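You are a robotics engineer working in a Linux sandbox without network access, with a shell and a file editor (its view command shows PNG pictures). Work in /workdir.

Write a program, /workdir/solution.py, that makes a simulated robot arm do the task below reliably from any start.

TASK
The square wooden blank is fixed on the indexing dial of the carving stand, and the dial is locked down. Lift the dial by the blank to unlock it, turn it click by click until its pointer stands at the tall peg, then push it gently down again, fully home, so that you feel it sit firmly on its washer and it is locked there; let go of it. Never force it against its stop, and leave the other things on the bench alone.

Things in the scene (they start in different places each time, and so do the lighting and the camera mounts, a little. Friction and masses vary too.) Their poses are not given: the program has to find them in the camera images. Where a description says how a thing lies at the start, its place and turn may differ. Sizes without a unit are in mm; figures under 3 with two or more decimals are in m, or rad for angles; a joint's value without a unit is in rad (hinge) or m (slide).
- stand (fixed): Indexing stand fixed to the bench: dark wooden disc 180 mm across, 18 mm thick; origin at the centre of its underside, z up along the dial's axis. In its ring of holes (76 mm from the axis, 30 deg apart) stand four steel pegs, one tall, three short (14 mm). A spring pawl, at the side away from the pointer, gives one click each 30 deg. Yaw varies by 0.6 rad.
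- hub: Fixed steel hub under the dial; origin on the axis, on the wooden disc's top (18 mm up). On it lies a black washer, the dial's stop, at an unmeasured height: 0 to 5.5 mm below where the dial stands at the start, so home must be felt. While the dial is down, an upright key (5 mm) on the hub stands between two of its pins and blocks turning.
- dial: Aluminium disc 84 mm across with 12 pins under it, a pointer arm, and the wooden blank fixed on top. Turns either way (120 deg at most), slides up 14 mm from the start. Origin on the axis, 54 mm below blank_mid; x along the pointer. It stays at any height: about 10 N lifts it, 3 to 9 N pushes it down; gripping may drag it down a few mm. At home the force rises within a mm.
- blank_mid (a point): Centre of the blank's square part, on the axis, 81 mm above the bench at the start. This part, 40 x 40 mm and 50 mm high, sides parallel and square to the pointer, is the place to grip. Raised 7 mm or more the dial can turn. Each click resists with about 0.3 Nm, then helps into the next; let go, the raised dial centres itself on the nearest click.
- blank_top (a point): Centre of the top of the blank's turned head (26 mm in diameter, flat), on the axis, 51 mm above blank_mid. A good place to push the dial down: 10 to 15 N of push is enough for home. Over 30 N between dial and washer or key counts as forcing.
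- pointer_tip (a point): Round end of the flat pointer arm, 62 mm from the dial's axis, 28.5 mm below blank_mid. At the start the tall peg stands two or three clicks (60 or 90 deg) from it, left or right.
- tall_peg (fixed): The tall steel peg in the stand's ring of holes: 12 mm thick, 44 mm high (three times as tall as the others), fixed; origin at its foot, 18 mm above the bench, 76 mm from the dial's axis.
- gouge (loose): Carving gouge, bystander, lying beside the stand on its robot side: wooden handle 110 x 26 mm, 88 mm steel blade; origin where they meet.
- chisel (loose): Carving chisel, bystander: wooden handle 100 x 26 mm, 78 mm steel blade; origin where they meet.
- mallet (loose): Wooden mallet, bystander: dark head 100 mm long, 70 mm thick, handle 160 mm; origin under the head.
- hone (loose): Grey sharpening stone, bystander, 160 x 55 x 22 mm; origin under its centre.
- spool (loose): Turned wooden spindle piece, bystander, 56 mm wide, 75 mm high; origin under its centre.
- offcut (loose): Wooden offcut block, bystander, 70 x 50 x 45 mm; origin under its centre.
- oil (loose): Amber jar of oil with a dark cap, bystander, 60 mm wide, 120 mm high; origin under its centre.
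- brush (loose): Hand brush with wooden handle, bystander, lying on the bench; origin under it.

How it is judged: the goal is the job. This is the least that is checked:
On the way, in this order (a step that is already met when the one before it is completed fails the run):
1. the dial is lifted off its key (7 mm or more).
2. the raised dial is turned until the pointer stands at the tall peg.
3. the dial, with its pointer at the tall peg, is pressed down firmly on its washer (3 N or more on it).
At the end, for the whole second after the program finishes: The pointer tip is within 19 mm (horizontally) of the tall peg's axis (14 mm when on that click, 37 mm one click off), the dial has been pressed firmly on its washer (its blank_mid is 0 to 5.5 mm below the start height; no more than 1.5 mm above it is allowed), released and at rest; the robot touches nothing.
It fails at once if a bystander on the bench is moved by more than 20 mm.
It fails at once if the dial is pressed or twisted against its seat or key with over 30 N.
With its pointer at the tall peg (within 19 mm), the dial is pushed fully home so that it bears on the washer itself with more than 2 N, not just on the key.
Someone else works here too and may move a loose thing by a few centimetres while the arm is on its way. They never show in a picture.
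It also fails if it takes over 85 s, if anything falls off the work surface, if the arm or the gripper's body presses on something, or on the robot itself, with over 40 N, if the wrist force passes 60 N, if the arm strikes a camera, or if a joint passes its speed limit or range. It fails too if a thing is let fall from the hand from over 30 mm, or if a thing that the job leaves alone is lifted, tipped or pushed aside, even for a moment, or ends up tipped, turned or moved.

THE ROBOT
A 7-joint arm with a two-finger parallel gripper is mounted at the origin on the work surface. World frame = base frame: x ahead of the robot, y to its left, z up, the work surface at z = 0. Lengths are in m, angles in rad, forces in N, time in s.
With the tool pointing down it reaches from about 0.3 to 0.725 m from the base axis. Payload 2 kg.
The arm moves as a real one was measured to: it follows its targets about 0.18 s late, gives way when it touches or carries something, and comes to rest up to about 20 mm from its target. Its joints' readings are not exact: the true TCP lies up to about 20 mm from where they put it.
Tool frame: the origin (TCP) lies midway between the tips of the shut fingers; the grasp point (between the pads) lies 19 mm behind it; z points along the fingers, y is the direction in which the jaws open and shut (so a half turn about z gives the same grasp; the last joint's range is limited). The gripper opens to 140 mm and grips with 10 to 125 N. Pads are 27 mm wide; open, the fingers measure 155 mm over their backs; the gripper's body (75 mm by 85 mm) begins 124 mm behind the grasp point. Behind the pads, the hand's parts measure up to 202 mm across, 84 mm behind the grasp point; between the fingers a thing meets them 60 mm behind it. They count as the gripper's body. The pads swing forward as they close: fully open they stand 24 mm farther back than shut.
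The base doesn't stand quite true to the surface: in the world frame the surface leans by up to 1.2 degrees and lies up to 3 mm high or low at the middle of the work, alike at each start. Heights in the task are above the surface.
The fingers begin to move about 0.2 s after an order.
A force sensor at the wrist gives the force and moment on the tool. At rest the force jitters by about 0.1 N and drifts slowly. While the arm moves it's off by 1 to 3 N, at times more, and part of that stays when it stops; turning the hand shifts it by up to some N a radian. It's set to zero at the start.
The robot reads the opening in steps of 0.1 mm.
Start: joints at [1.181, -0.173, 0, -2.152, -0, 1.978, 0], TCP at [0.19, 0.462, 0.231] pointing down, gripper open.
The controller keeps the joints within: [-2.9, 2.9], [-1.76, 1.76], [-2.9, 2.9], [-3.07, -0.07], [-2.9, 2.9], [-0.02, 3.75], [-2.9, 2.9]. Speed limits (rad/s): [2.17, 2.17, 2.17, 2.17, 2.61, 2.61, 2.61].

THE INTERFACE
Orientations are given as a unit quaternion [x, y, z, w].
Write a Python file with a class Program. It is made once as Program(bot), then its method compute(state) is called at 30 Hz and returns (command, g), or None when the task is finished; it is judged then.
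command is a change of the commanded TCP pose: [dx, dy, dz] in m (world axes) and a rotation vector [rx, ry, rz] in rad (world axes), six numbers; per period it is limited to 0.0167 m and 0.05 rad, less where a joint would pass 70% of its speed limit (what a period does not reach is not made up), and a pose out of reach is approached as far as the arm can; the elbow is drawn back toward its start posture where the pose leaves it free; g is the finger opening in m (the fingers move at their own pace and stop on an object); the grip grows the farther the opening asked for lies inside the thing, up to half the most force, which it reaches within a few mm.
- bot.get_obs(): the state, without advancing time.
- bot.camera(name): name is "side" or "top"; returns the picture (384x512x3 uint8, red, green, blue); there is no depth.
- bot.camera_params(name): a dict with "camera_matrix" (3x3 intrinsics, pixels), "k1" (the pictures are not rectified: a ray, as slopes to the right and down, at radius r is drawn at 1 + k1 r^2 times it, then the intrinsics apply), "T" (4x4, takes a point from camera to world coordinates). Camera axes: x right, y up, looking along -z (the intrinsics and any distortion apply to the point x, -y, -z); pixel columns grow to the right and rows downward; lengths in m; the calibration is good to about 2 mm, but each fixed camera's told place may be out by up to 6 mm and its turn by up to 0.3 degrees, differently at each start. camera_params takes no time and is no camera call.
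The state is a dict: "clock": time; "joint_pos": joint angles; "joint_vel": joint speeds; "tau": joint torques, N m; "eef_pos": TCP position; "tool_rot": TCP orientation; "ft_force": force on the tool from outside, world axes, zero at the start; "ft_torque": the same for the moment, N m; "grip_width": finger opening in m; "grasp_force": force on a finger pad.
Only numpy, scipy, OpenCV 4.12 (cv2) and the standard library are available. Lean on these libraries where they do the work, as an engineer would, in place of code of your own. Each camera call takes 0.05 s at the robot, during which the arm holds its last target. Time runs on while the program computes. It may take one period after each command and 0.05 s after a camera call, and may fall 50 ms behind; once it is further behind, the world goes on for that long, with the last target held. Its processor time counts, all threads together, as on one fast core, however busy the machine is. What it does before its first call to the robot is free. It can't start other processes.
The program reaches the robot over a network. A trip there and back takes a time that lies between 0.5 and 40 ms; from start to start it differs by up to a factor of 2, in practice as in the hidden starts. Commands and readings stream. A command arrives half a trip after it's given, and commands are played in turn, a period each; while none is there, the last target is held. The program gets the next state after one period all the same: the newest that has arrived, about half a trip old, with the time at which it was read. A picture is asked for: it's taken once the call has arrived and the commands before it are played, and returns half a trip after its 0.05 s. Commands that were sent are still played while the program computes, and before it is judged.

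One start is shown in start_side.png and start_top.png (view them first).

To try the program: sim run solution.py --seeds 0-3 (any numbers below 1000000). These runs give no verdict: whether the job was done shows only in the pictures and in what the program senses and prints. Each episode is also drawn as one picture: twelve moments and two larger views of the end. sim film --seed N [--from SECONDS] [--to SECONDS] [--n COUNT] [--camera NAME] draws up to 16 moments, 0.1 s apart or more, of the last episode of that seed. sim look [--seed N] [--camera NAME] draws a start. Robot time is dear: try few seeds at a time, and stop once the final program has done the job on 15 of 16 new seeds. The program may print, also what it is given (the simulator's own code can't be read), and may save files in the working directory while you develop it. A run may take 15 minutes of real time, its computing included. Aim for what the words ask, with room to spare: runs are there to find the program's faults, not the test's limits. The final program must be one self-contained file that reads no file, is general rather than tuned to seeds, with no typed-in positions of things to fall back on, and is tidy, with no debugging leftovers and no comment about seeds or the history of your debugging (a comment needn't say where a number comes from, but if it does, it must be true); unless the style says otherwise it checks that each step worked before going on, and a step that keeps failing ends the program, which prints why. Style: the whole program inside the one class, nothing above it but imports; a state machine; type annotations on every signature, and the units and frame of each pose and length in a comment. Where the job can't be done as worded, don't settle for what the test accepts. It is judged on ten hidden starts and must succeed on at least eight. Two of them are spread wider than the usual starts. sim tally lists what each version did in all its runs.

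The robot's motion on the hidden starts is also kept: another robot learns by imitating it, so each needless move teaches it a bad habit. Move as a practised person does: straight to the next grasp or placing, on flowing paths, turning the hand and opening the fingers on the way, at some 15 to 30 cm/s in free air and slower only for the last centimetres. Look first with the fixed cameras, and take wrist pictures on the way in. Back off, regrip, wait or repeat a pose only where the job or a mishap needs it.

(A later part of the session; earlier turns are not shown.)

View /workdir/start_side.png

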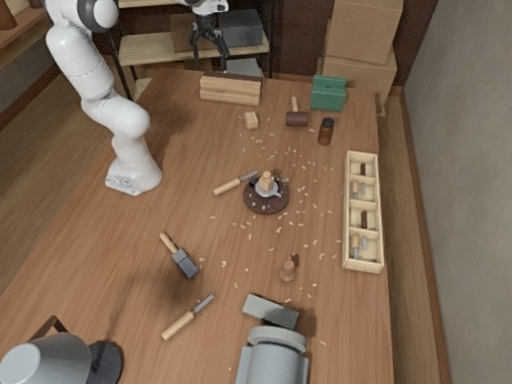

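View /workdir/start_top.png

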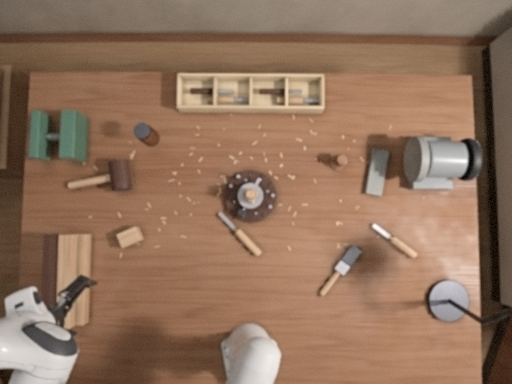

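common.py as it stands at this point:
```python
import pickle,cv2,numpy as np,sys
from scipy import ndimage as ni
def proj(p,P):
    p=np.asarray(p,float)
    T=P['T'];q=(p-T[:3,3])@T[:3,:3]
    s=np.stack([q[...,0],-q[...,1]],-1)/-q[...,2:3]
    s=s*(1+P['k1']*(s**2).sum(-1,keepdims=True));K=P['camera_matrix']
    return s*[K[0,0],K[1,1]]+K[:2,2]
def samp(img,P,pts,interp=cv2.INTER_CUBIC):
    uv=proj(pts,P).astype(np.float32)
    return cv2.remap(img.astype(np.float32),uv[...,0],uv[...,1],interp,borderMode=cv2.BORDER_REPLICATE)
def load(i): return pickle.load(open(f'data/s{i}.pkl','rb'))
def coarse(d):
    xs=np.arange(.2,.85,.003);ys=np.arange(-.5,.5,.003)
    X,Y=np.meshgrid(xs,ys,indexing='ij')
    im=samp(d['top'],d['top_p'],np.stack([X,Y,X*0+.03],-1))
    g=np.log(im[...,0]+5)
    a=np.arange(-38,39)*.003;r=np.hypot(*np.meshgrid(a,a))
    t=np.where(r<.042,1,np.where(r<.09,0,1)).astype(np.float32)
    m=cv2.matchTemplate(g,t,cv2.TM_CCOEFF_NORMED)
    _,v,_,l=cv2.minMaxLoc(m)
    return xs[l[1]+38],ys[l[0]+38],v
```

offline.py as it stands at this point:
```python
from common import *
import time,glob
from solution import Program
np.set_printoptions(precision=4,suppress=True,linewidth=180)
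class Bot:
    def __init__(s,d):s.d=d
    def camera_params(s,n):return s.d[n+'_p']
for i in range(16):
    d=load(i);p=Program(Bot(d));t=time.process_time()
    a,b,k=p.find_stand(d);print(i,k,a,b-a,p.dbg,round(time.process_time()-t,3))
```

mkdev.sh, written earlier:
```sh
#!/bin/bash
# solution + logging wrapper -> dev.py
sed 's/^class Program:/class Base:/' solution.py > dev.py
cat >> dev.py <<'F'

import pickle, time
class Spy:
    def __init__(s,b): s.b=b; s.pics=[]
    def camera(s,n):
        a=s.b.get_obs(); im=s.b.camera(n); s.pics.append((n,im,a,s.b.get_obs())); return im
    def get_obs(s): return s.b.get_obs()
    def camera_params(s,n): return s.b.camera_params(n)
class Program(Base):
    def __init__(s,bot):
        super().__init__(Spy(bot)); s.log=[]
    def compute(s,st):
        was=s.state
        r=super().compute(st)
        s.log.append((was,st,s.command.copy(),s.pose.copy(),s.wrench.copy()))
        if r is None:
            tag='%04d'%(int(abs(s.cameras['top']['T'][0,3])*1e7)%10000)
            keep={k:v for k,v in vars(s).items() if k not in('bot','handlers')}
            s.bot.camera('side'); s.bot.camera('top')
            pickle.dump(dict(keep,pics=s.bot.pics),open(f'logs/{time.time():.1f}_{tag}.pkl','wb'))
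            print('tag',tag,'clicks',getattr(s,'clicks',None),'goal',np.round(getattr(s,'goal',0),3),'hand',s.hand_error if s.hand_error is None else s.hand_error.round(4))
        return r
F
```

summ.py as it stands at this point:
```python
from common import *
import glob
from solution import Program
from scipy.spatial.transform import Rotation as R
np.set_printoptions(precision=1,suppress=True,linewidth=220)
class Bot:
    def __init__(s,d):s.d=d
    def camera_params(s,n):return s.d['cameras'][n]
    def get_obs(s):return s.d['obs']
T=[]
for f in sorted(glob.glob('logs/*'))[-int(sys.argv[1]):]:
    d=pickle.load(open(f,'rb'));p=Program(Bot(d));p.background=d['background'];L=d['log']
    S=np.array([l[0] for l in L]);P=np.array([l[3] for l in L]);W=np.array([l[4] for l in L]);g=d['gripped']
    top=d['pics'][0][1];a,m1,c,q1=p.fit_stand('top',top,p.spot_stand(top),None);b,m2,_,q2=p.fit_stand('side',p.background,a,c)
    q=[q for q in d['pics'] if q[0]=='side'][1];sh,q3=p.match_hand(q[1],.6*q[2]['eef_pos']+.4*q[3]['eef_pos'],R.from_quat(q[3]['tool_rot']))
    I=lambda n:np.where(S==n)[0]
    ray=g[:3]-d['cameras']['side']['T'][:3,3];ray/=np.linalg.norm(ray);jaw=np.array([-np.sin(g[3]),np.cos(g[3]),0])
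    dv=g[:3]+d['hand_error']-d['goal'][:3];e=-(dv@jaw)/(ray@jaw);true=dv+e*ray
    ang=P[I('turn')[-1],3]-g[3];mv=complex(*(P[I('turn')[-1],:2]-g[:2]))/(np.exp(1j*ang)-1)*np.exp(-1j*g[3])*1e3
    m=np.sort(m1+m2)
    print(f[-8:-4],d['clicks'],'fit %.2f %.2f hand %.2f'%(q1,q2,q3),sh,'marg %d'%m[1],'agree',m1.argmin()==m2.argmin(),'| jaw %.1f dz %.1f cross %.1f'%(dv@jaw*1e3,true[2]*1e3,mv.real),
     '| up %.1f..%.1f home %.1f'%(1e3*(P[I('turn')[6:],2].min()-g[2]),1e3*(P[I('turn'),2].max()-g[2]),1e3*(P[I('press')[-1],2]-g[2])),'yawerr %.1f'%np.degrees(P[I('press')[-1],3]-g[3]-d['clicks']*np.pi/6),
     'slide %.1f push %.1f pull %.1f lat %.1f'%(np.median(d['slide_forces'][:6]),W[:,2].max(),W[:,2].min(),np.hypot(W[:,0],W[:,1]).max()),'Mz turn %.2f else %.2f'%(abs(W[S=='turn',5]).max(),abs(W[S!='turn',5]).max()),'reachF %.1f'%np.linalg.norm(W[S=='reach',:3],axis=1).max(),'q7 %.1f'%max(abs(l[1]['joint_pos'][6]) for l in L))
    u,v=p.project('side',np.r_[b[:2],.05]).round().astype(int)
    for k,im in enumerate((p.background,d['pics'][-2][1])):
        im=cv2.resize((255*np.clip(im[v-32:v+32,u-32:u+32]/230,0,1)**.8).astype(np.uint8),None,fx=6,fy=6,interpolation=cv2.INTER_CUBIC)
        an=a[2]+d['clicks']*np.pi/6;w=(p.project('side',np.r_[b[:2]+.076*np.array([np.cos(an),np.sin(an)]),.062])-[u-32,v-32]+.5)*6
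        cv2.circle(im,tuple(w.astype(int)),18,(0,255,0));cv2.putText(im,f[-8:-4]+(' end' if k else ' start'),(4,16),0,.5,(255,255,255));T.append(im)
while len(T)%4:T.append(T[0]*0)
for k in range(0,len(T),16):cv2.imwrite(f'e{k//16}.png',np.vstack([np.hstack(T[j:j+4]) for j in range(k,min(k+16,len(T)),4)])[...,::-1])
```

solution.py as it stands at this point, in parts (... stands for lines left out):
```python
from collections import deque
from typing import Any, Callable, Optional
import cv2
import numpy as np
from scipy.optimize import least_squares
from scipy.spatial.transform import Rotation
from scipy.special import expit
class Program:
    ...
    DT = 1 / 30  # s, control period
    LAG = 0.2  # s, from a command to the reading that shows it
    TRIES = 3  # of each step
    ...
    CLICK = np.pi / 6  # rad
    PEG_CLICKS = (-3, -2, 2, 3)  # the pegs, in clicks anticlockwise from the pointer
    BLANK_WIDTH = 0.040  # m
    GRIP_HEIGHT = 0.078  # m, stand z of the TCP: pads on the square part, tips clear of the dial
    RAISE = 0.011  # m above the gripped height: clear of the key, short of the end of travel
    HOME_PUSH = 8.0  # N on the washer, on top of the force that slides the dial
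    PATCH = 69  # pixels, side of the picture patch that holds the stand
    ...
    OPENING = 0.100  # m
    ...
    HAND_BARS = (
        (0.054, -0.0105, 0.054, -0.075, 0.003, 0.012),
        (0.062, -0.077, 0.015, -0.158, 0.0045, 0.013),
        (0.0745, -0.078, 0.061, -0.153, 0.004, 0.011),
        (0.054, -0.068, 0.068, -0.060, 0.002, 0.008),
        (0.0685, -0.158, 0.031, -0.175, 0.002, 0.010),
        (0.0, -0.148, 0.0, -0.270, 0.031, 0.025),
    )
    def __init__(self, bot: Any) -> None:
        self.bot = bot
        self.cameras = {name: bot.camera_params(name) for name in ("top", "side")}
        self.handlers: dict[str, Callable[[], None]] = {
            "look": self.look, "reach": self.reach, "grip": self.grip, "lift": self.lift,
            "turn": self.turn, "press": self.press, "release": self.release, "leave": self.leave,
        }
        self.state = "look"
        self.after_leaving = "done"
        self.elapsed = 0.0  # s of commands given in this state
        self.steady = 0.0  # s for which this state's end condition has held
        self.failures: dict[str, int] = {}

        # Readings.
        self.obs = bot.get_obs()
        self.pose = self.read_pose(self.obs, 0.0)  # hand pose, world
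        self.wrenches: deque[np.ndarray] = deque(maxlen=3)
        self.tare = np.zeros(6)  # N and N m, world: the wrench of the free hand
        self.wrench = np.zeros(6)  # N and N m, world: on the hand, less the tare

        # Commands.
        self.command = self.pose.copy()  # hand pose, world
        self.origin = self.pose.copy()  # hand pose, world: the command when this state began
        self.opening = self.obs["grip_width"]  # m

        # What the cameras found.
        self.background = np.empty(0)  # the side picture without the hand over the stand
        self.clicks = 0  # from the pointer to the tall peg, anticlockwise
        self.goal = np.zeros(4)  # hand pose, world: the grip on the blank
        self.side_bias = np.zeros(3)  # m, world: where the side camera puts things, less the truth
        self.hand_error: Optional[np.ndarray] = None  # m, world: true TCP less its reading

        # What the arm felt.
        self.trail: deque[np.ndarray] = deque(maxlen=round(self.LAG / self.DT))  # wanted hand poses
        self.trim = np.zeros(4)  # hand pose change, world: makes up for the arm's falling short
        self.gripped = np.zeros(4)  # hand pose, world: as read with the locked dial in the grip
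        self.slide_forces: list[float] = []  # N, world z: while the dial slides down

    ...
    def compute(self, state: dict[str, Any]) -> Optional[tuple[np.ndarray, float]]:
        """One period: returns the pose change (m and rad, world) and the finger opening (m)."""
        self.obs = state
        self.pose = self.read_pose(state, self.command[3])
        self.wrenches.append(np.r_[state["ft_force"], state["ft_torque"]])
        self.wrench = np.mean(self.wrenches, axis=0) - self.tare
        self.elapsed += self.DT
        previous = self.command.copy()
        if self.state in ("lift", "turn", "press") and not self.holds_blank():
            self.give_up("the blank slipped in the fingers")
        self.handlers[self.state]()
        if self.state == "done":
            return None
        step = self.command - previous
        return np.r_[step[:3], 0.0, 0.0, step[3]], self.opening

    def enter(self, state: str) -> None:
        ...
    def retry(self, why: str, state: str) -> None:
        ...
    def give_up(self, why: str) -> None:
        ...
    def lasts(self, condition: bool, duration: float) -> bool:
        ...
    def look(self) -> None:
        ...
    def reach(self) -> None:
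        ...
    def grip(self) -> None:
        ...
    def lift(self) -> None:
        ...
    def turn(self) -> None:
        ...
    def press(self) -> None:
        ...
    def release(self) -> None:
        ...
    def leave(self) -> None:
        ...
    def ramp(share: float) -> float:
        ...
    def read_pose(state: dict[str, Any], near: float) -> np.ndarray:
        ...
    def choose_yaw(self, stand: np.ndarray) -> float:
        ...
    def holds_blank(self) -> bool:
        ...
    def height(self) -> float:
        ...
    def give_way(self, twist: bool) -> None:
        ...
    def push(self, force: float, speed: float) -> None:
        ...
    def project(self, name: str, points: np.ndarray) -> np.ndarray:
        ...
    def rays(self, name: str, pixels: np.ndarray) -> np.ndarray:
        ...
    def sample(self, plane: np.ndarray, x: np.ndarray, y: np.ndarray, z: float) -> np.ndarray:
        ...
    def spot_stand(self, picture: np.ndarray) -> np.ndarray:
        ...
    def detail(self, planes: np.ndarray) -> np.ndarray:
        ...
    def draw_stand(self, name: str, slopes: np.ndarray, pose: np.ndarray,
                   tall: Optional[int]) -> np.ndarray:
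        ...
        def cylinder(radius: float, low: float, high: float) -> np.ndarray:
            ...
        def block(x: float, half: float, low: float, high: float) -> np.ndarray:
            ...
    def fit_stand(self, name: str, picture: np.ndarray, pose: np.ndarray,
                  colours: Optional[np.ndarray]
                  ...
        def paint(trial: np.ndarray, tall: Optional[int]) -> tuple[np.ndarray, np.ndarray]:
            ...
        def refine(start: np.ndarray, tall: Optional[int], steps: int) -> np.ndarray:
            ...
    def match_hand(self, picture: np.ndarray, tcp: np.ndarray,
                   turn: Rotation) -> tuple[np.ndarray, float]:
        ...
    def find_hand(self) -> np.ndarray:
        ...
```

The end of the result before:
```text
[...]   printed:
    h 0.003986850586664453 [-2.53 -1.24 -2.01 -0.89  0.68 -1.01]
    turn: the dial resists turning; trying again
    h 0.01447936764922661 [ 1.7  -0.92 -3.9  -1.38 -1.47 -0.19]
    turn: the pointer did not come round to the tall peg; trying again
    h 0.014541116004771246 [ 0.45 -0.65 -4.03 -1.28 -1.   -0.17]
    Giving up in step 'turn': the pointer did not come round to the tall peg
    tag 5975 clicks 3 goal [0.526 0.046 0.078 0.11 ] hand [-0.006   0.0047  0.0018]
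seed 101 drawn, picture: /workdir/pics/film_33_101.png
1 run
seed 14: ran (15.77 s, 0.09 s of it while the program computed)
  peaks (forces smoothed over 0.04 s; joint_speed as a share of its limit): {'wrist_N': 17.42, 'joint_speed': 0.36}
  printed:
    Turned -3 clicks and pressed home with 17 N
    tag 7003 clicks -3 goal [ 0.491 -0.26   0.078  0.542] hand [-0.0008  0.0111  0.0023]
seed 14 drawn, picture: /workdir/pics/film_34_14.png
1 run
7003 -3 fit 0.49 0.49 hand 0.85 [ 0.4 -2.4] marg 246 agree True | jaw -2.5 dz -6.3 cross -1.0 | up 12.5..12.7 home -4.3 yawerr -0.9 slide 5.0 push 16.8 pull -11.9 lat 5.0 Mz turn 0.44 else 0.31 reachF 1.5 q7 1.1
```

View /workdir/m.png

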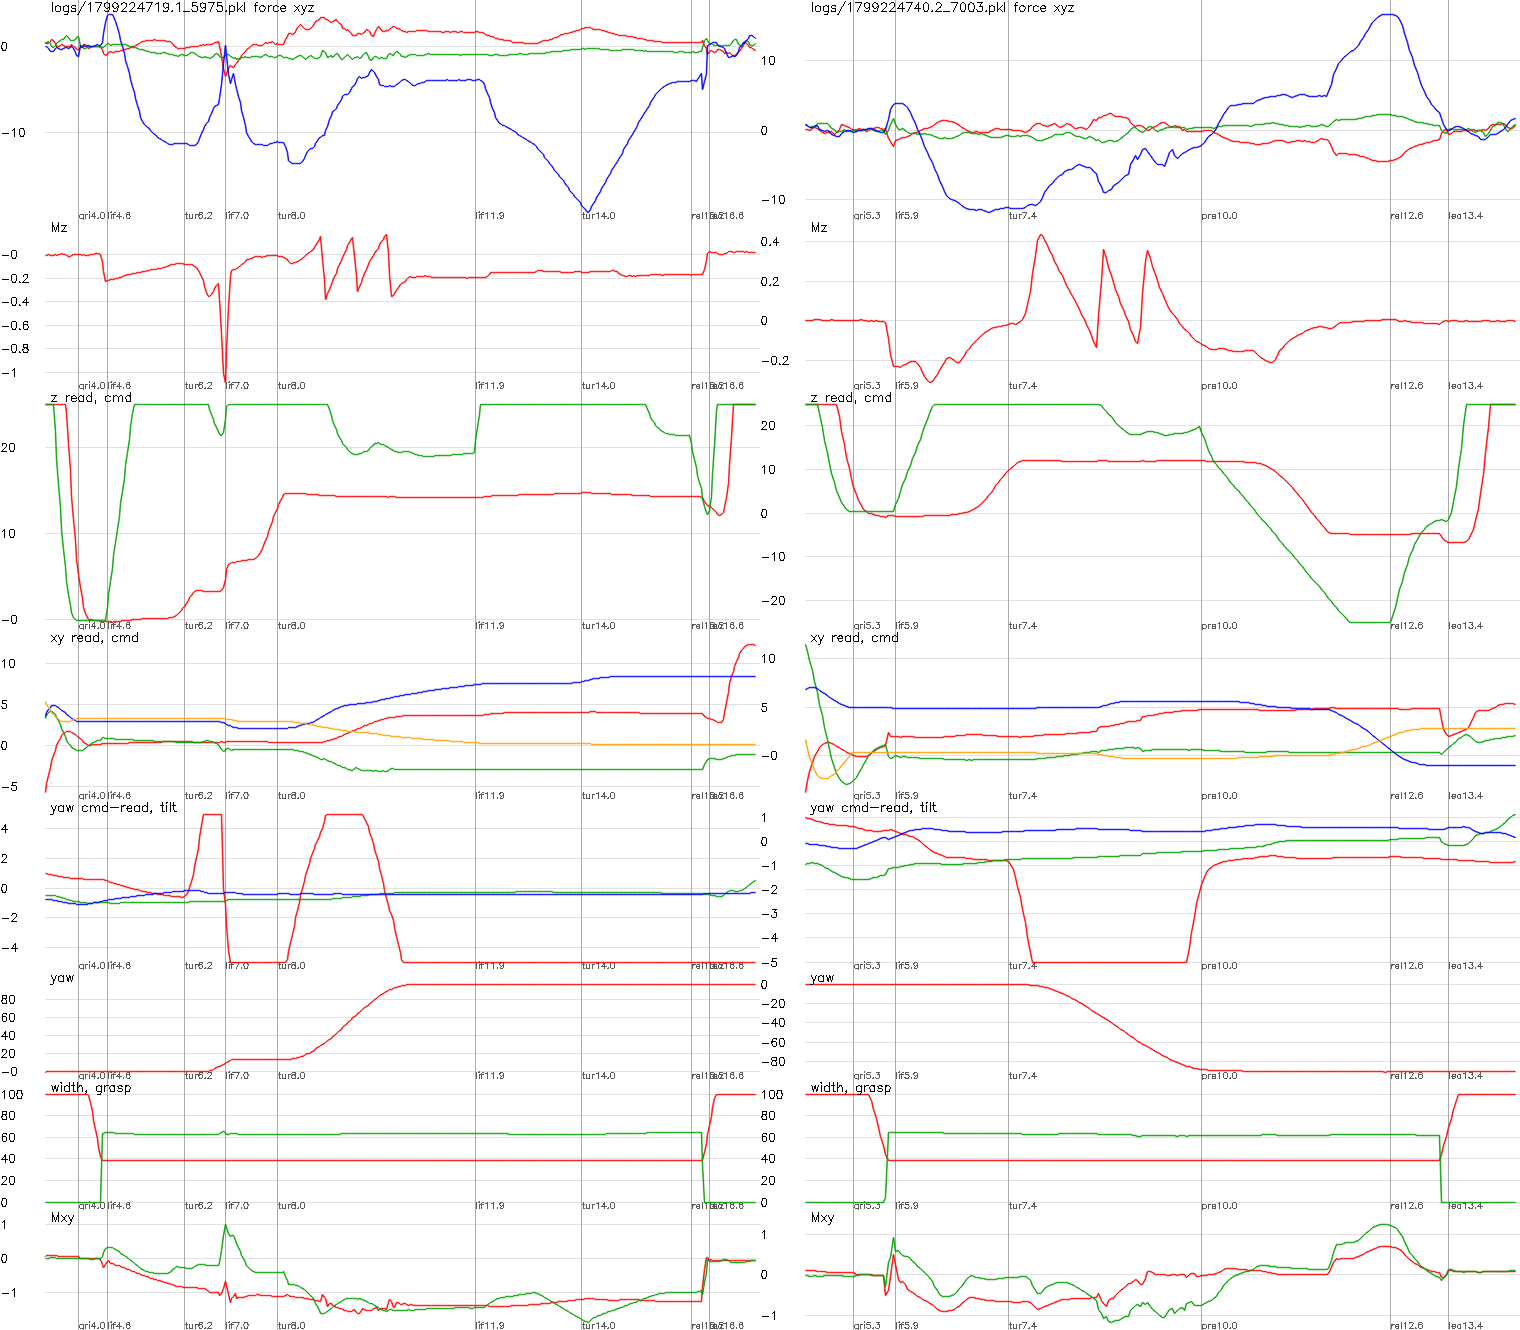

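```bash
cd /workdir; python - <<'E'
s=open('solution.py').read()
def rep(a,b):
    global s
    assert s.count(a)==1,a
    s=s.replace(a,b)
rep("        previous = self.command.copy()\n","")
rep("        step = self.command - previous\n","""        step = self.command - self.sent  # what exceeds a period's limit is sent in the next ones
        step /= max(1.0, np.linalg.norm(step[:3]) / 0.015, abs(step[3]) / 0.045)
        self.sent += step
""")
rep("""        self.command = self.pose.copy()  # hand pose, world
""","""        self.command = self.pose.copy()  # hand pose, world
        self.sent = self.pose.copy()  # hand pose, world: the sum of the changes sent so far
""")
open('solution.py','w').write(s)
E
./mkdev.sh
cp dev.py f2.py; cat >> f2.py <<'E'
P0=Program
class Program(P0):   # first lift too low
    def lift(s):
        s.RAISE=.011 if 'turn' in s.failures else .003; super().lift()
E
sim run f2.py --seeds 101; cat solution.py; awk 'length>100' solution.py
```

```text
seed 101: ran (16.02 s, 0.1 s of it while the program computed)
  peaks (forces smoothed over 0.04 s; joint_speed as a share of its limit): {'wrist_N': 17.15, 'joint_speed': 0.35}
  printed:
    turn: the dial resists turning; trying again
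    Turned +3 clicks and pressed home with 17 N
    tag 5975 clicks 3 goal [0.526 0.046 0.078 0.11 ] hand [-0.006   0.0047  0.0018]
seed 101 drawn, picture: /workdir/pics/film_35_101.png
1 run
from collections import deque
from typing import Any, Callable, Optional

import cv2
import numpy as np
from scipy.optimize import least_squares
from scipy.spatial.transform import Rotation
from scipy.special import expit


class Program:
    """Lifts the indexing dial by its blank, turns it to the tall peg and presses it home.

    States: look > reach > grip > lift > turn > press > release > leave > done.
    A step that fails is tried again; after too many tries the hand lets go and leaves.

    Units are m, rad, s, N and N m, and pixels in pictures. Frames: world (the robot's base,
    z up), stand (origin under its centre, x along the pointer at the start, z up) and tool
    (origin at the TCP, z along the fingers, y along the jaws' travel). The hand always points
    down, so its pose is [x, y, z (m), yaw of the tool's x axis (rad)] in the world frame.
    """

    DT = 1 / 30  # s, control period
    LAG = 0.2  # s, from a command to the reading that shows it
    TRIES = 3  # of each step

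    # The stand.
    CLICK = np.pi / 6  # rad
    PEG_CLICKS = (-3, -2, 2, 3)  # the pegs, in clicks anticlockwise from the pointer
    BLANK_WIDTH = 0.040  # m
    GRIP_HEIGHT = 0.078  # m, stand z of the TCP: pads on the square part, tips clear of the dial
    RAISE = 0.011  # m above the gripped height: clear of the key, short of the end of travel
    HOME_PUSH = 8.0  # N on the washer, on top of the force that slides the dial
    PATCH = 69  # pixels, side of the picture patch that holds the stand

    # The hand, at the opening with which it comes in.
    OPENING = 0.100  # m
    # One half of it as bars (m, tool frame): y, z of both ends, half thickness, half width in x.
    HAND_BARS = (
        (0.054, -0.0105, 0.054, -0.075, 0.003, 0.012),
        (0.062, -0.077, 0.015, -0.158, 0.0045, 0.013),
        (0.0745, -0.078, 0.061, -0.153, 0.004, 0.011),
        (0.054, -0.068, 0.068, -0.060, 0.002, 0.008),
        (0.0685, -0.158, 0.031, -0.175, 0.002, 0.010),
        (0.0, -0.148, 0.0, -0.270, 0.031, 0.025),
    )

    def __init__(self, bot: Any) -> None:
        self.bot = bot
        self.cameras = {name: bot.camera_params(name) for name in ("top", "side")}
        self.handlers: dict[str, Callable[[], None]] = {
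            "look": self.look, "reach": self.reach, "grip": self.grip, "lift": self.lift,
            "turn": self.turn, "press": self.press, "release": self.release, "leave": self.leave,
        }
        self.state = "look"
        self.after_leaving = "done"
        self.elapsed = 0.0  # s of commands given in this state
        self.steady = 0.0  # s for which this state's end condition has held
        self.failures: dict[str, int] = {}

        # Readings.
        self.obs = bot.get_obs()
        self.pose = self.read_pose(self.obs, 0.0)  # hand pose, world
        self.wrenches: deque[np.ndarray] = deque(maxlen=3)
        self.tare = np.zeros(6)  # N and N m, world: the wrench of the free hand
        self.wrench = np.zeros(6)  # N and N m, world: on the hand, less the tare

        # Commands.
        self.command = self.pose.copy()  # hand pose, world
        self.sent = self.pose.copy()  # hand pose, world: the sum of the changes sent so far
        self.origin = self.pose.copy()  # hand pose, world: the command when this state began
        self.opening = self.obs["grip_width"]  # m

        # What the cameras found.
        self.background = np.empty(0)  # the side picture without the hand over the stand
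        self.clicks = 0  # from the pointer to the tall peg, anticlockwise
        self.goal = np.zeros(4)  # hand pose, world: the grip on the blank
        self.side_bias = np.zeros(3)  # m, world: where the side camera puts things, less the truth
        self.hand_error: Optional[np.ndarray] = None  # m, world: true TCP less its reading

        # What the arm felt.
        self.trail: deque[np.ndarray] = deque(maxlen=round(self.LAG / self.DT))  # wanted hand poses
        self.trim = np.zeros(4)  # hand pose change, world: makes up for the arm's falling short
        self.gripped = np.zeros(4)  # hand pose, world: as read with the locked dial in the grip
        self.slide_forces: list[float] = []  # N, world z: while the dial slides down

    # ------------------------------------------------------------------ state machine

    def compute(self, state: dict[str, Any]) -> Optional[tuple[np.ndarray, float]]:
        """One period: returns the pose change (m and rad, world) and the finger opening (m)."""
        self.obs = state
        self.pose = self.read_pose(state, self.command[3])
        self.wrenches.append(np.r_[state["ft_force"], state["ft_torque"]])
        self.wrench = np.mean(self.wrenches, axis=0) - self.tare
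        self.elapsed += self.DT
        if self.state in ("lift", "turn", "press") and not self.holds_blank():
            self.give_up("the blank slipped in the fingers")
        self.handlers[self.state]()
        if self.state == "done":
            return None
        step = self.command - self.sent  # what exceeds a period's limit is sent in the next ones
        step /= max(1.0, np.linalg.norm(step[:3]) / 0.015, abs(step[3]) / 0.045)
        self.sent += step
        return np.r_[step[:3], 0.0, 0.0, step[3]], self.opening

    def enter(self, state: str) -> None:
        self.state, self.elapsed, self.steady = state, 0.0, 0.0
        self.origin = self.command.copy()

    def retry(self, why: str, state: str) -> None:
        """Counts a failure of the present step and goes back to state, or gives up."""
        self.failures[self.state] = self.failures.get(self.state, 0) + 1
        if self.failures[self.state] >= self.TRIES:
            self.give_up(why)
            return
        print(f"{self.state}: {why}; trying again")
        if state == "reach":
            self.after_leaving, state = "reach", "release"
        self.enter(state)

    def give_up(self, why: str) -> None:
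        print(f"Giving up in step '{self.state}': {why}")
        self.after_leaving = "done"
        self.enter("done" if self.state == "look" else "release")

    def lasts(self, condition: bool, duration: float) -> bool:
        """Whether this state's end condition has held for duration (s)."""
        self.steady = self.steady + self.DT if condition else 0.0
        return self.steady >= duration

    # ------------------------------------------------------------------ states

    def look(self) -> None:
        """Finds the stand and its tall peg in both fixed cameras and plans the grip."""
        above, self.background = self.bot.camera("top"), self.bot.camera("side")
        # Stand poses: x, y (m) and pointer yaw (rad), world.
        top, top_misfits, colours, fit = self.fit_stand("top", above, self.spot_stand(above), None)
        if fit < 0.25:
            self.retry("the stand is not to be seen", "look")
            return
        side, side_misfits, _, fit = self.fit_stand("side", self.background, top, colours)
        if fit < 0.15 or np.hypot(*(side - top)[:2]) > 0.035:
            side, side_misfits = top, 0.0  # no good view from the side: go by the top one alone
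        misfits = top_misfits + side_misfits
        best, second = np.argsort(misfits)[:2]
        if misfits[second] - misfits[best] < 8:
            self.retry("the tall peg cannot be told from the short ones", "look")
            return
        self.clicks = self.PEG_CLICKS[best]
        stand = (2 * top + side) / 3  # the view from above does not depend on the bench's height
        self.side_bias[:2] = (side - stand)[:2]
        self.goal = np.r_[stand[:2], self.GRIP_HEIGHT, self.choose_yaw(stand)]
        self.opening = self.OPENING
        self.enter("reach")

    def reach(self) -> None:
        """One curve across the bench and down round the blank, corrected on the way by sight."""
        way = self.goal - self.origin
        across = max(np.hypot(*way[:2]) / 0.2, abs(way[3]) / 0.8, 0.8)  # s
        late = self.elapsed - across  # s since the command came over the blank
        wanted = self.origin + way * self.ramp(self.elapsed / across)
        wanted[2] = self.origin[2] + way[2] * self.ramp((late + 0.7) / 1.7)
        if late < 0:
            self.tare = np.mean(self.wrenches, axis=0)
            self.hand_error, self.trim = None, np.zeros(4)
        else:
            if self.hand_error is None:
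                self.hand_error = self.find_hand()
            wanted[:3] -= self.hand_error * self.ramp(late / 0.6)
            self.trim += self.DT * np.array([2.5, 2.5, 0.0, 2.5]) * (self.trail[0] - self.pose)
        self.trail.append(wanted)
        self.command = wanted + self.trim
        if np.linalg.norm(self.wrench[:3]) > 10:
            self.command[2] = self.pose[2]
            self.retry("the fingers met something on the way down", "reach")
        elif late >= 1.0:
            self.opening = self.BLANK_WIDTH - 0.006
            self.enter("grip")

    def grip(self) -> None:
        """Closes on the blank, which draws the yielding hand on to its middle."""
        if self.elapsed < 0.3:  # the fingers have not reached it yet
            self.tare = np.mean(self.wrenches, axis=0)
        self.give_way(twist=True)
        if self.lasts(self.holds_blank(), 0.1):
            self.gripped = self.pose.copy()
            self.enter("lift")
        elif self.elapsed > 2.0:
            self.retry("the fingers did not close on the blank's flats", "reach")

    def lift(self) -> None:
        """Pulls the dial off its key. The arm is a soft spring, so its readings lead the way."""
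        self.give_way(twist=True)
        short = self.RAISE + 0.003 * self.failures.get("turn", 0) - self.height()  # m
        pull = -self.wrench[2]  # N
        speed = 0.045 if pull < 6 else np.clip(2.5 * short, 0.010, 0.022)  # m/s
        self.push(-22.0, speed)
        at_top = pull > 18 and self.height() > 0.009
        if short < 0.0015 or at_top:
            self.enter("turn")
        elif self.elapsed > 6.0:
            self.give_up("the dial does not come up")

    def turn(self) -> None:
        """Turns through the clicks, easing the pull until the hand only steadies the dial."""
        self.give_way(twist=False)
        self.push(-4.0, 0.02)
        target = self.gripped[3] + self.clicks * self.CLICK  # rad, world yaw of the hand
        angle = target - self.origin[3]  # rad
        duration = 0.6 + abs(angle) / 0.8  # s
        self.command[3] = self.origin[3] + angle * self.ramp(self.elapsed / duration)
        if abs(self.wrench[5]) > 0.75:
            self.command[3] = self.pose[3]
            self.retry("the dial resists turning", "lift")
        elif self.elapsed > duration and abs(target - self.pose[3]) < 0.04:
            self.slide_forces = []
            self.enter("press")
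        elif self.elapsed > duration + 1.5:
            self.retry("the pointer did not come round to the tall peg", "lift")

    def press(self) -> None:
        """Slides the dial down until it stands still under a firm push, and checks it is home."""
        self.give_way(twist=True)
        if 0.004 < self.height() < self.RAISE - 0.001 and self.wrench[2] < 12:
            self.slide_forces.append(self.wrench[2])
        sliding = np.median(self.slide_forces[:6]) if self.slide_forces else 6.0  # N
        firm = max(sliding + self.HOME_PUSH, 14.0)  # N
        self.push(firm + 1.5, 0.04 if self.wrench[2] < 0 else 0.02)
        if self.lasts(self.wrench[2] > firm, 0.3):
            if self.height() < 0.0025:
                print(f"Turned {self.clicks:+d} clicks and pressed home with {self.wrench[2]:.0f} N")
                self.enter("release")
            else:
                self.retry("the dial stands on its key, short of home", "lift")
        elif self.elapsed > 8.0:
            self.retry("no firm seat was felt", "lift")

    def release(self) -> None:
        """Takes the load off the arm, so that it does not spring, and opens the fingers."""
        self.give_way(twist=True)
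        self.push(1.5, 0.06)
        if abs(self.wrench[2]) < 7 or self.elapsed > 2.0:
            self.opening = self.OPENING
        if self.opening == self.OPENING and self.obs["grip_width"] > self.BLANK_WIDTH + 0.015:
            self.enter("leave")
        elif self.elapsed > 4.0:
            print("Giving up in step 'release': the fingers do not open")
            self.enter("done")

    def leave(self) -> None:
        """Rises straight up, clear of the blank; higher if it is to come in again."""
        rise = 0.14 if self.after_leaving == "reach" else 0.085  # m
        self.command[2] = self.origin[2] + rise * self.ramp(self.elapsed / 0.7)
        if self.elapsed > 0.7 + self.LAG:
            self.enter(self.after_leaving)
            self.after_leaving = "done"

    # ------------------------------------------------------------------ motion and touch

    @staticmethod
    def ramp(share: float) -> float:
        """A smooth step from 0 to 1 as share goes from 0 to 1."""
        share = min(max(share, 0.0), 1.0)
        return share * share * (3 - 2 * share)

    @staticmethod
    def read_pose(state: dict[str, Any], near: float) -> np.ndarray:
        """The hand pose (world) as read, with its yaw within half a turn of near (rad)."""
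        axis = Rotation.from_quat(state["tool_rot"]).apply([1.0, 0.0, 0.0])
        return np.r_[state["eef_pos"], np.unwrap([near, np.arctan2(axis[1], axis[0])])[1]]

    def choose_yaw(self, stand: np.ndarray) -> float:
        """The hand's yaw (rad, world) for a stand at x, y (m) and pointer yaw (rad), world.

        The jaws should close along the side camera's line of sight, where it cannot judge
        distance, and the last joint must have room for the whole turn.
        """
        yaws = stand[2] + np.pi / 2 * np.arange(-4, 5)
        wrist = np.arctan2(stand[1], stand[0]) - yaws  # rad, the last joint at the grip
        sight = stand[:2] - self.cameras["side"]["T"][:2, 3]  # m, world
        cost = np.abs(np.cos(yaws - np.arctan2(sight[1], sight[0]))) + 0.15 * np.abs(wrist)
        cost[np.maximum(np.abs(wrist), np.abs(wrist - self.clicks * self.CLICK)) > 2.6] = np.inf
        return float(yaws[np.argmin(cost)])

    def holds_blank(self) -> bool:
        return abs(self.obs["grip_width"] - self.BLANK_WIDTH) < 0.005 and self.obs["grasp_force"] > 20

    def height(self) -> float:
        """How far (m, world z) the dial stands above where it was gripped."""
        return self.pose[2] - self.gripped[2]

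    def give_way(self, twist: bool) -> None:
        """Yields to sideways force, and to twist if asked, so the hand follows the dial's axis."""
        force = self.wrench[:2]
        self.command[:2] += self.DT * 0.002 * force * (1 - 1.5 / max(np.linalg.norm(force), 1.5))
        if twist:
            self.command[3] += self.DT * 0.12 * self.wrench[5]

    def push(self, force: float, speed: float) -> None:
        """Steers the downward push toward force (N), moving the command at up to speed (m/s)."""
        self.command[2] += self.DT * np.clip(0.005 * (self.wrench[2] - force), -speed, speed)

    # ------------------------------------------------------------------ vision

    def project(self, name: str, points: np.ndarray) -> np.ndarray:
        """Pixels (column, row) at which a camera draws points (m, world)."""
        camera = self.cameras[name]
        local = (points - camera["T"][:3, 3]) @ camera["T"][:3, :3]
        slopes = local[..., :2] * [1, -1] / -local[..., 2:]
        slopes = slopes * (1 + camera["k1"] * np.sum(slopes**2, axis=-1, keepdims=True))
        matrix = camera["camera_matrix"]
        return slopes * np.diag(matrix)[:2] + matrix[:2, 2]

    def rays(self, name: str, pixels: np.ndarray) -> np.ndarray:
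        """Directions (world, one unit of depth long) of the rays through pixels (column, row)."""
        camera = self.cameras[name]
        slopes = cv2.undistortPoints(pixels.reshape(-1, 1, 2).astype(float),
                                     camera["camera_matrix"], np.array([camera["k1"], 0, 0, 0]))
        return np.c_[slopes[:, 0] * [1, -1], -np.ones(len(slopes))] @ camera["T"][:3, :3].T

    def sample(self, plane: np.ndarray, x: np.ndarray, y: np.ndarray, z: float) -> np.ndarray:
        """One colour plane of the top picture at a grid of points (m, world)."""
        pixels = self.project("top", np.dstack([x, y, np.full_like(x, z)])).astype(np.float32)
        return cv2.remap(plane.astype(np.float32), pixels, None, cv2.INTER_LINEAR,
                         borderMode=cv2.BORDER_REPLICATE)

    def spot_stand(self, picture: np.ndarray) -> np.ndarray:
        """Rough x, y (m) and pointer yaw (rad), world: a bright dial in a dark ring, from above."""
        cell = 0.003  # m
        x, y = np.mgrid[0.15:0.9:cell, -0.55:0.55:cell]  # m, world: the bench within reach
        bench = np.log(self.sample(picture[..., 0], x, y, 0.035) + 5)
        radius = cell * np.hypot(*np.mgrid[-38:39, -38:39])
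        ring = ((radius < 0.042) | (radius > 0.09)).astype(np.float32)
        column, row = cv2.minMaxLoc(cv2.matchTemplate(bench, ring, cv2.TM_CCOEFF_NORMED))[3]
        centre = np.array([x[row + 38, 0], y[0, column + 38]])
        yaw, radius = np.mgrid[-np.pi:np.pi:0.03, 0.048:0.063:0.003]
        pointer = self.sample(picture[..., 2], centre[0] + radius * np.cos(yaw),
                              centre[1] + radius * np.sin(yaw), 0.054)
        return np.r_[centre, yaw[np.argmax(pointer.mean(axis=1)), 0]]

    def detail(self, planes: np.ndarray) -> np.ndarray:
        """A patch (a row per pixel) less its blurred self, which takes out most of the shading."""
        planes = planes.reshape(self.PATCH, self.PATCH, -1).astype(np.float32)
        return (planes - cv2.GaussianBlur(planes, (17, 17), 3)).reshape(self.PATCH**2, -1)

    def draw_stand(self, name: str, slopes: np.ndarray, pose: np.ndarray,
                   tall: Optional[int]) -> np.ndarray:
        """The share of each pixel that each part of the stand covers, a column per part.

        slopes: the pixels' rays (dx/dz, dy/dz, world); pose: x, y (m) and yaw (rad), world;
        tall: the click of the tall peg, or None for four short ones.
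        """
        eye = self.cameras[name]["T"][:3, 3]
        # Each ray is foot + z * run, with x + iy as one complex number (m, stand frame).
        spin = np.exp(-1j * pose[2])
        run = ((slopes[:, 0] + 1j * slopes[:, 1]) * spin).astype(np.complex64)
        foot = np.complex64(complex(*(eye[:2] - pose[:2])) * spin) - float(eye[2]) * run
        nearest = -(foot * run.conj()).real / (np.abs(run) ** 2 + 1e-9)  # z nearest to the axis

        def cylinder(radius: float, low: float, high: float) -> np.ndarray:
            return np.abs(foot + np.clip(nearest, low, high) * run) - radius

        def block(x: float, half: float, low: float, high: float) -> np.ndarray:
            cuts = foot - x + np.linspace(low, high, 7, dtype=np.float32)[:, None] * run
            return np.maximum(np.abs(cuts.real), np.abs(cuts.imag)).min(axis=0) - half

        arm, base = foot + 0.0545 * run, foot + 0.019 * run
        pointer = np.abs(arm - np.clip(arm.real, 0, 0.0605)) - 0.007
        screws = np.hypot(np.abs(base.real) - 0.0425, np.abs(base.imag) - 0.0425) - 0.004
        pegs = np.min([np.abs(foot + (0.062 if click == tall else 0.032) * run
                              - complex(0.076 * np.exp(1j * click * self.CLICK)))
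                       for click in self.PEG_CLICKS], axis=0) - 0.0055
        # Distances to the outlines (m), front to back: head, blank, dial, pawl, steel, disc, rim.
        distances = np.array([
            cylinder(0.013, 0.106, 0.132), block(0.0, 0.02, 0.056, 0.106),
            np.minimum(cylinder(0.042, 0.052, 0.056), pointer), block(-0.062, 0.01, 0.018, 0.046),
            pegs, screws, cylinder(0.09, 0.018, 0.018), cylinder(0.09, 0.0, 0.018)])
        cover = expit(-distances / (0.0022 if name == "top" else 0.0016))
        cover[1:] *= np.cumprod(1 - cover[:-1], axis=0)
        return self.detail(cover.T)

    def fit_stand(self, name: str, picture: np.ndarray, pose: np.ndarray,
                  colours: Optional[np.ndarray]
                  ) -> tuple[np.ndarray, np.ndarray, np.ndarray, float]:
        """Fits the stand's drawing to a picture, starting from pose (x, y in m, yaw in rad, world).

        If the parts' colours are given, the drawing is first slid over the picture.
        Returns the pose, the misfit for each choice of the tall peg, the colours and the share
        of the patch's detail that the drawing explains.
        """
        half, slack = self.PATCH // 2, 8  # pixels
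        middle = np.round(self.project(name, np.r_[pose[:2], 0.04])).astype(int)
        pixels = middle + np.dstack(np.meshgrid(*[np.arange(-half, half + 1)] * 2))
        rays = self.rays(name, pixels)
        slopes = rays[:, :2] / rays[:, 2:]
        seen = self.detail(np.sqrt(cv2.getRectSubPix(picture, (self.PATCH,) * 2, middle.tolist(),
                                                     patchType=cv2.CV_32F)))
        if colours is not None:
            shape = (self.PATCH, self.PATCH, 3)
            drawn = (self.draw_stand(name, slopes, pose, None) @ colours).astype(np.float32)
            match = cv2.matchTemplate(seen.reshape(shape),
                                      drawn.reshape(shape)[slack:-slack, slack:-slack], cv2.TM_CCORR)
            ends = self.rays(name, np.array([middle, middle - slack + cv2.minMaxLoc(match)[3]]))
            spots = ends / ends[:, 2:] * (0.04 - self.cameras[name]["T"][2, 3])
            pose = pose + spots[1] - spots[0]

        def paint(trial: np.ndarray, tall: Optional[int]) -> tuple[np.ndarray, np.ndarray]:
            parts = self.draw_stand(name, slopes, trial, tall)
            tints = np.linalg.lstsq(parts.T @ parts, parts.T @ seen, rcond=None)[0]
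            return tints, (parts @ tints - seen).ravel().astype(float)

        def refine(start: np.ndarray, tall: Optional[int], steps: int) -> np.ndarray:
            unit = np.array([0.003, 0.003, 0.04])  # m, m, rad: about a pixel each
            fit = least_squares(lambda v: paint(start + (v - 1) * unit, tall)[1], np.ones(3),
                                diff_step=0.05, loss="soft_l1", f_scale=0.7, xtol=0.02,
                                max_nfev=steps)
            return start + (fit.x - 1) * unit

        pose = refine(pose, None, 5)
        misfits = np.array([np.sum(0.7 * np.hypot(0.7, paint(pose, click)[1]))
                            for click in self.PEG_CLICKS])
        tall = self.PEG_CLICKS[np.argmin(misfits)]
        pose = refine(pose, tall, 3)
        colours, rest = paint(pose, tall)
        return pose, misfits - misfits.min(), colours, 1 - np.sum(rest**2) / np.sum(seen**2)

    def match_hand(self, picture: np.ndarray, tcp: np.ndarray,
                   turn: Rotation) -> tuple[np.ndarray, float]:
        """Slides the hand's outline, for a TCP at tcp (m, world) and turn, over a side picture.

        Returns the best shift (pixels) and the share of what is hidden that the outline explains.
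        """
        size, slack, fine = 64, 12, 4  # pixels, pixels, subpixels per pixel
        corner = np.round(self.project("side", tcp + [0, 0, 0.05])).astype(int) - size // 2
        canvas = np.zeros((fine * (size + 2 * slack),) * 2, np.uint8)
        for y0, z0, y1, z1, thickness, width in self.HAND_BARS:
            normal = thickness * np.array([z1 - z0, y0 - y1]) / np.hypot(y1 - y0, z1 - z0)
            bar = np.array([[x, *(end + side * normal)] for x in (-width, width)
                            for end in ((y0, z0), (y1, z1)) for side in (-1, 1)])
            for mirror in (-1, 1):
                pixels = self.project("side", tcp + turn.apply(bar * [1, mirror, 1]))
                pixels = (pixels - corner + slack + 0.5) * fine - 0.5
                cv2.fillConvexPoly(canvas, cv2.convexHull(np.round(pixels).astype(np.int32)), 255)
        outline = cv2.resize(canvas, None, fx=1 / fine, fy=1 / fine, interpolation=cv2.INTER_AREA)
        outline = cv2.GaussianBlur(outline.astype(np.float32) / 255, (0, 0), 0.7)

        # The dark hand hides the red of the wood; dark ground and white parts tell nothing.
        now, before = (cv2.getRectSubPix(image, (size, size), (corner + (size - 1) / 2).tolist(),
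                                         patchType=cv2.CV_32F) for image in (picture, self.background))
        contrast = np.maximum(before[..., 0] - 55, 1)
        hidden = np.clip((before[..., 0] - now[..., 0]) / contrast, 0, 1)
        white = (now[..., 2] > before[..., 2] + 25) & (now[..., 2] > 0.85 * now[..., 0])
        weight = np.minimum(contrast / 80, 1) ** 2 * (1 - cv2.dilate(white.astype(np.uint8), None))
        gain = (2 * cv2.matchTemplate(outline, hidden * weight, cv2.TM_CCORR)
                - cv2.matchTemplate(outline**2, weight, cv2.TM_CCORR))
        _, best, _, place = cv2.minMaxLoc(cv2.resize(gain, None, fx=fine, fy=fine,
                                                     interpolation=cv2.INTER_CUBIC))
        return slack + 0.5 - (np.array(place) + 0.5) / fine, best / (np.sum(hidden**2 * weight) + 1)

    def find_hand(self) -> np.ndarray:
        """The true TCP less its reading (m, world), from a side picture.

        The picture gives only a line of sight. Of the points on it, the one nearest to the
        reading is taken, with the reading's height trusted more than its x and y.
        """
        for _ in range(self.TRIES):
            before, picture, after = self.bot.get_obs(), self.bot.camera("side"), self.bot.get_obs()
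            # The picture is taken 0.05 s before the reading that follows it.
            share = 0.05 / max(after["clock"] - before["clock"], 0.05)
            tcp = after["eef_pos"] + share * (before["eef_pos"] - after["eef_pos"])  # m, world
            shift, fit = self.match_hand(picture, tcp, Rotation.from_quat(after["tool_rot"]))
            if fit > 0.35:
                eye = self.cameras["side"]["T"][:3, 3]  # m, world
                ray = self.rays("side", self.project("side", tcp) + shift)[0]
                error = eye - tcp - self.side_bias  # m, world
                weighted = ray * [1.0, 1.0, 3.0]
                return error - ray * (error @ weighted) / (ray @ weighted)
        print("reach: the hand is not to be seen; going by the readings and by touch")
        return np.zeros(3)
                print(f"Turned {self.clicks:+d} clicks and pressed home with {self.wrench[2]:.0f} N")
        return abs(self.obs["grip_width"] - self.BLANK_WIDTH) < 0.005 and self.obs["grasp_force"] > 20
                                      drawn.reshape(shape)[slack:-slack, slack:-slack], cv2.TM_CCORR)
                                         patchType=cv2.CV_32F) for image in (picture, self.background))
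```

```bash
cd /workdir; python - <<'E'
s=open('solution.py').read()
def rep(a,b):
    global s
    assert s.count(a)==1,a
    s=s.replace(a,b)
rep("""print(f"Turned {self.clicks:+d} clicks and pressed home with {self.wrench[2]:.0f} N")""","""print(f"Turned {self.clicks:+d} clicks, pressed home with {self.wrench[2]:.0f} N")""")
rep("""        return abs(self.obs["grip_width"] - self.BLANK_WIDTH) < 0.005 and self.obs["grasp_force"] > 20
""","""        \"\"\"Whether the pads bear firmly on two flats of the blank.\"\"\"
        on_flats = abs(self.obs["grip_width"] - self.BLANK_WIDTH) < 0.005
        return on_flats and self.obs["grasp_force"] > 20
""")
rep("""            match = cv2.matchTemplate(seen.reshape(shape),
                                      drawn.reshape(shape)[slack:-slack, slack:-slack], cv2.TM_CCORR)
""","""            inner = drawn.reshape(shape)[slack:-slack, slack:-slack]
            match = cv2.matchTemplate(seen.reshape(shape), inner, cv2.TM_CCORR)
""")
rep("""        now, before = (cv2.getRectSubPix(image, (size, size), (corner + (size - 1) / 2).tolist(),
                                         patchType=cv2.CV_32F) for image in (picture, self.background))
""","""        middle = (corner + (size - 1) / 2).tolist()
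        now, before = (cv2.getRectSubPix(image, (size, size), middle, patchType=cv2.CV_32F)
                       for image in (picture, self.background))
""")
rep("where the side camera puts things, less the truth","the stand seen from the side, less the goal")
rep("# Distances to the outlines (m), front to back: head, blank, dial, pawl, steel, disc, rim.","# Distances (m) to the parts, front first: head, blank, dial, pawl, pegs, screws, disc, rim.")
rep("# the view from above does not depend on the bench's height","# the top view hardly depends on the bench's height")
rep("way = self.goal - self.origin\n","way = self.goal - self.origin  # hand pose change, world\n")
rep("wanted = self.origin + way * self.ramp(self.elapsed / across)\n","wanted = self.origin + way * self.ramp(self.elapsed / across)  # hand pose, world\n")
rep("        radius = cell * np.hypot(*np.mgrid[-38:39, -38:39])\n","        radius = cell * np.hypot(*np.mgrid[-38:39, -38:39])  # m from the dial's axis\n")
rep("0.048:0.063:0.003]\n","0.048:0.063:0.003]  # rad, m: the pointer's ring\n")
rep("""        eye = self.cameras[name]["T"][:3, 3]\n""","""        eye = self.cameras[name]["T"][:3, 3]  # m, world\n""")
rep("        # Each ray is foot + z * run, with x + iy as one complex number (m, stand frame).","        # All lengths below are in m, stand frame. A ray's x + iy at height z is foot + z * run.")
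open('solution.py','w').write(s)
E
awk 'length>100' solution.py
cat > offline.py <<'E'
from common import *
import glob,io,contextlib
from solution import Program
class Bot:
    def __init__(s,c,im,st):s.c,s.im,s.st=c,im,st
    def camera_params(s,n):return s.c[n]
    def camera(s,n):return s.im[n]
    def get_obs(s):return s.st
D=[]
for i in range(16):
    d=load(i);D.append(({n:d[n+'_p'] for n in('top','side')},d,d['st']))
for f in sorted(glob.glob('logs/*'))[6:10]:
    d=pickle.load(open(f,'rb'));D.append((d['cameras'],dict(top=d['pics'][0][1],side=d['pics'][1][1]),D[0][2]))
rng=np.random.default_rng(0)
mm=cv2.minMaxLoc;peaks=[]
def spy(m):
    r=mm(m)
    if m.shape[0]>100 and m.shape[0]!=m.shape[1]:
        k=m.copy();cv2.circle(k,r[3],20,0,-1);peaks.append((r[1],k.max()))
    return r
cv2.minMaxLoc=spy
ref=[]
for gain,noise,blur in((1,0,0),(.55,3,0),(1.4,2,0),(.8,4,.7)):
    bad=0;dev=[];peaks.clear()
    for k,(c,im,st) in enumerate(D):
        f=lambda a:np.clip((cv2.GaussianBlur(a,(0,0),blur) if blur else a)*gain+rng.normal(0,noise,a.shape),0,255).astype(np.uint8)
        p=Program(Bot(c,{n:f(im[n]) for n in c},st));p.look()
        if gain==1:ref.append(p)
        bad+=p.clicks!=ref[k].clicks;dev.append(abs(p.goal-ref[k].goal))
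    P=np.array(peaks);print(gain,noise,blur,'wrong',bad,np.max(dev,0).round(4),'peak min',P[:,0].min(),'runner-up max',P[:,1].max(),'gap',(P[:,0]-P[:,1]).min())
E
OMP_NUM_THREADS=1 OPENBLAS_NUM_THREADS=1 python offline.py
```

```text
1 0 0 wrong 0 [0. 0. 0. 0.] peak min 0.5969110131263733 runner-up max 0.4525591731071472 gap 0.1982439160346985
0.55 3 0 wrong 0 [0.0001 0.0001 0.     0.0009] peak min 0.5939616560935974 runner-up max 0.43256330490112305 gap 0.20218917727470398
1.4 2 0 wrong 0 [0.     0.     0.     0.0016] peak min 0.5990344882011414 runner-up max 0.452067106962204 gap 0.20208173990249634
look: the stand is not to be seen; trying again
0.8 4 0.7 wrong 1 [0.491  0.2602 0.078  0.5415] peak min 0.5952103137969971 runner-up max 0.44524428248405457 gap 0.20657885074615479
```

```bash
cd /workdir; python - <<'E'
s=open('solution.py').read()
a=s.index("    def spot_stand(");b=s.index("    def detail(")
s=s[:a]+'''    def spot_stand(self, picture: np.ndarray) -> list[np.ndarray]:
        """The two places in the top picture most like a bright dial in a dark ring.

        Each is a rough x, y (m) and pointer yaw (rad), world.
        """
        cell, half = 0.003, 38  # m, cells
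        x, y = np.mgrid[0.15:0.9:cell, -0.55:0.55:cell]  # m, world: the bench within reach
        bench = np.log(self.sample(picture[..., 0], x, y, 0.035) + 5)
        radius = cell * np.hypot(*np.mgrid[-half:half + 1, -half:half + 1])  # m from the axis
        ring = ((radius < 0.042) | (radius > 0.09)).astype(np.float32)
        likeness = cv2.matchTemplate(bench, ring, cv2.TM_CCOEFF_NORMED)
        yaw, arm = np.mgrid[-np.pi:np.pi:0.03, 0.048:0.063:0.003]  # rad, m: where a pointer may be
        spots = []
        for _ in range(2):
            column, row = cv2.minMaxLoc(likeness)[3]
            cv2.circle(likeness, (column, row), half, -1.0, cv2.FILLED)
            centre = x[row + half, 0], y[0, column + half]  # m, world
            pointer = self.sample(picture[..., 2], centre[0] + arm * np.cos(yaw),
                                  centre[1] + arm * np.sin(yaw), 0.054)
            spots.append(np.r_[centre, yaw[np.argmax(pointer.mean(axis=1)), 0]])
        return spots

'''+s[b:]
s=s.replace('''        top, top_misfits, colours, fit = self.fit_stand("top", above, self.spot_stand(above), None)
        if fit < 0.25:''','''        fits = [self.fit_stand("top", above, spot, None) for spot in self.spot_stand(above)]
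        top, top_misfits, colours, fit = max(fits, key=lambda result: result[3])
        if fit < 0.2:''')
open('solution.py','w').write(s)
E
sed -i 's/p.spot_stand(top),None/p.spot_stand(top)[0],None/' summ.py
cat >> offline.py <<'E'
print(np.round([[p.fit_stand('top',d[1]['top'],s,None)[3] for s in p.spot_stand(d[1]['top'])] for p,d in zip(ref,D)],2).T)
E
OMP_NUM_THREADS=1 OPENBLAS_NUM_THREADS=1 python offline.py; awk 'length>100' solution.py
```

```text
1 0 0 wrong 0 [0. 0. 0. 0.] peak min 0.2895094156265259 runner-up max 0.4525591731071472 gap 0.0003358125686645508
0.55 3 0 wrong 0 [0.0001 0.0001 0.     0.0009] peak min 0.2796207666397095 runner-up max 0.43256330490112305 gap 0.0008087754249572754
1.4 2 0 wrong 0 [0.     0.     0.     0.0016] peak min 0.2821979820728302 runner-up max 0.452067106962204 gap 0.0006896555423736572
look: the tall peg cannot be told from the short ones; trying again
0.8 4 0.7 wrong 1 [0.491  0.2602 0.078  0.5415] peak min 0.27790358662605286 runner-up max 0.44524428248405457 gap 0.000641942024230957
[[0.6  0.61 0.58 0.61 0.47 0.69 0.57 0.67 0.63 0.52 0.58 0.66 0.66 0.59
  0.49 0.71 0.65 0.71 0.45 0.47]
 [0.03 0.03 0.18 0.02 0.03 0.03 0.04 0.03 0.03 0.05 0.03 0.1  0.28 0.1
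  0.04 0.03 0.05 0.05 0.01 0.04]]
```

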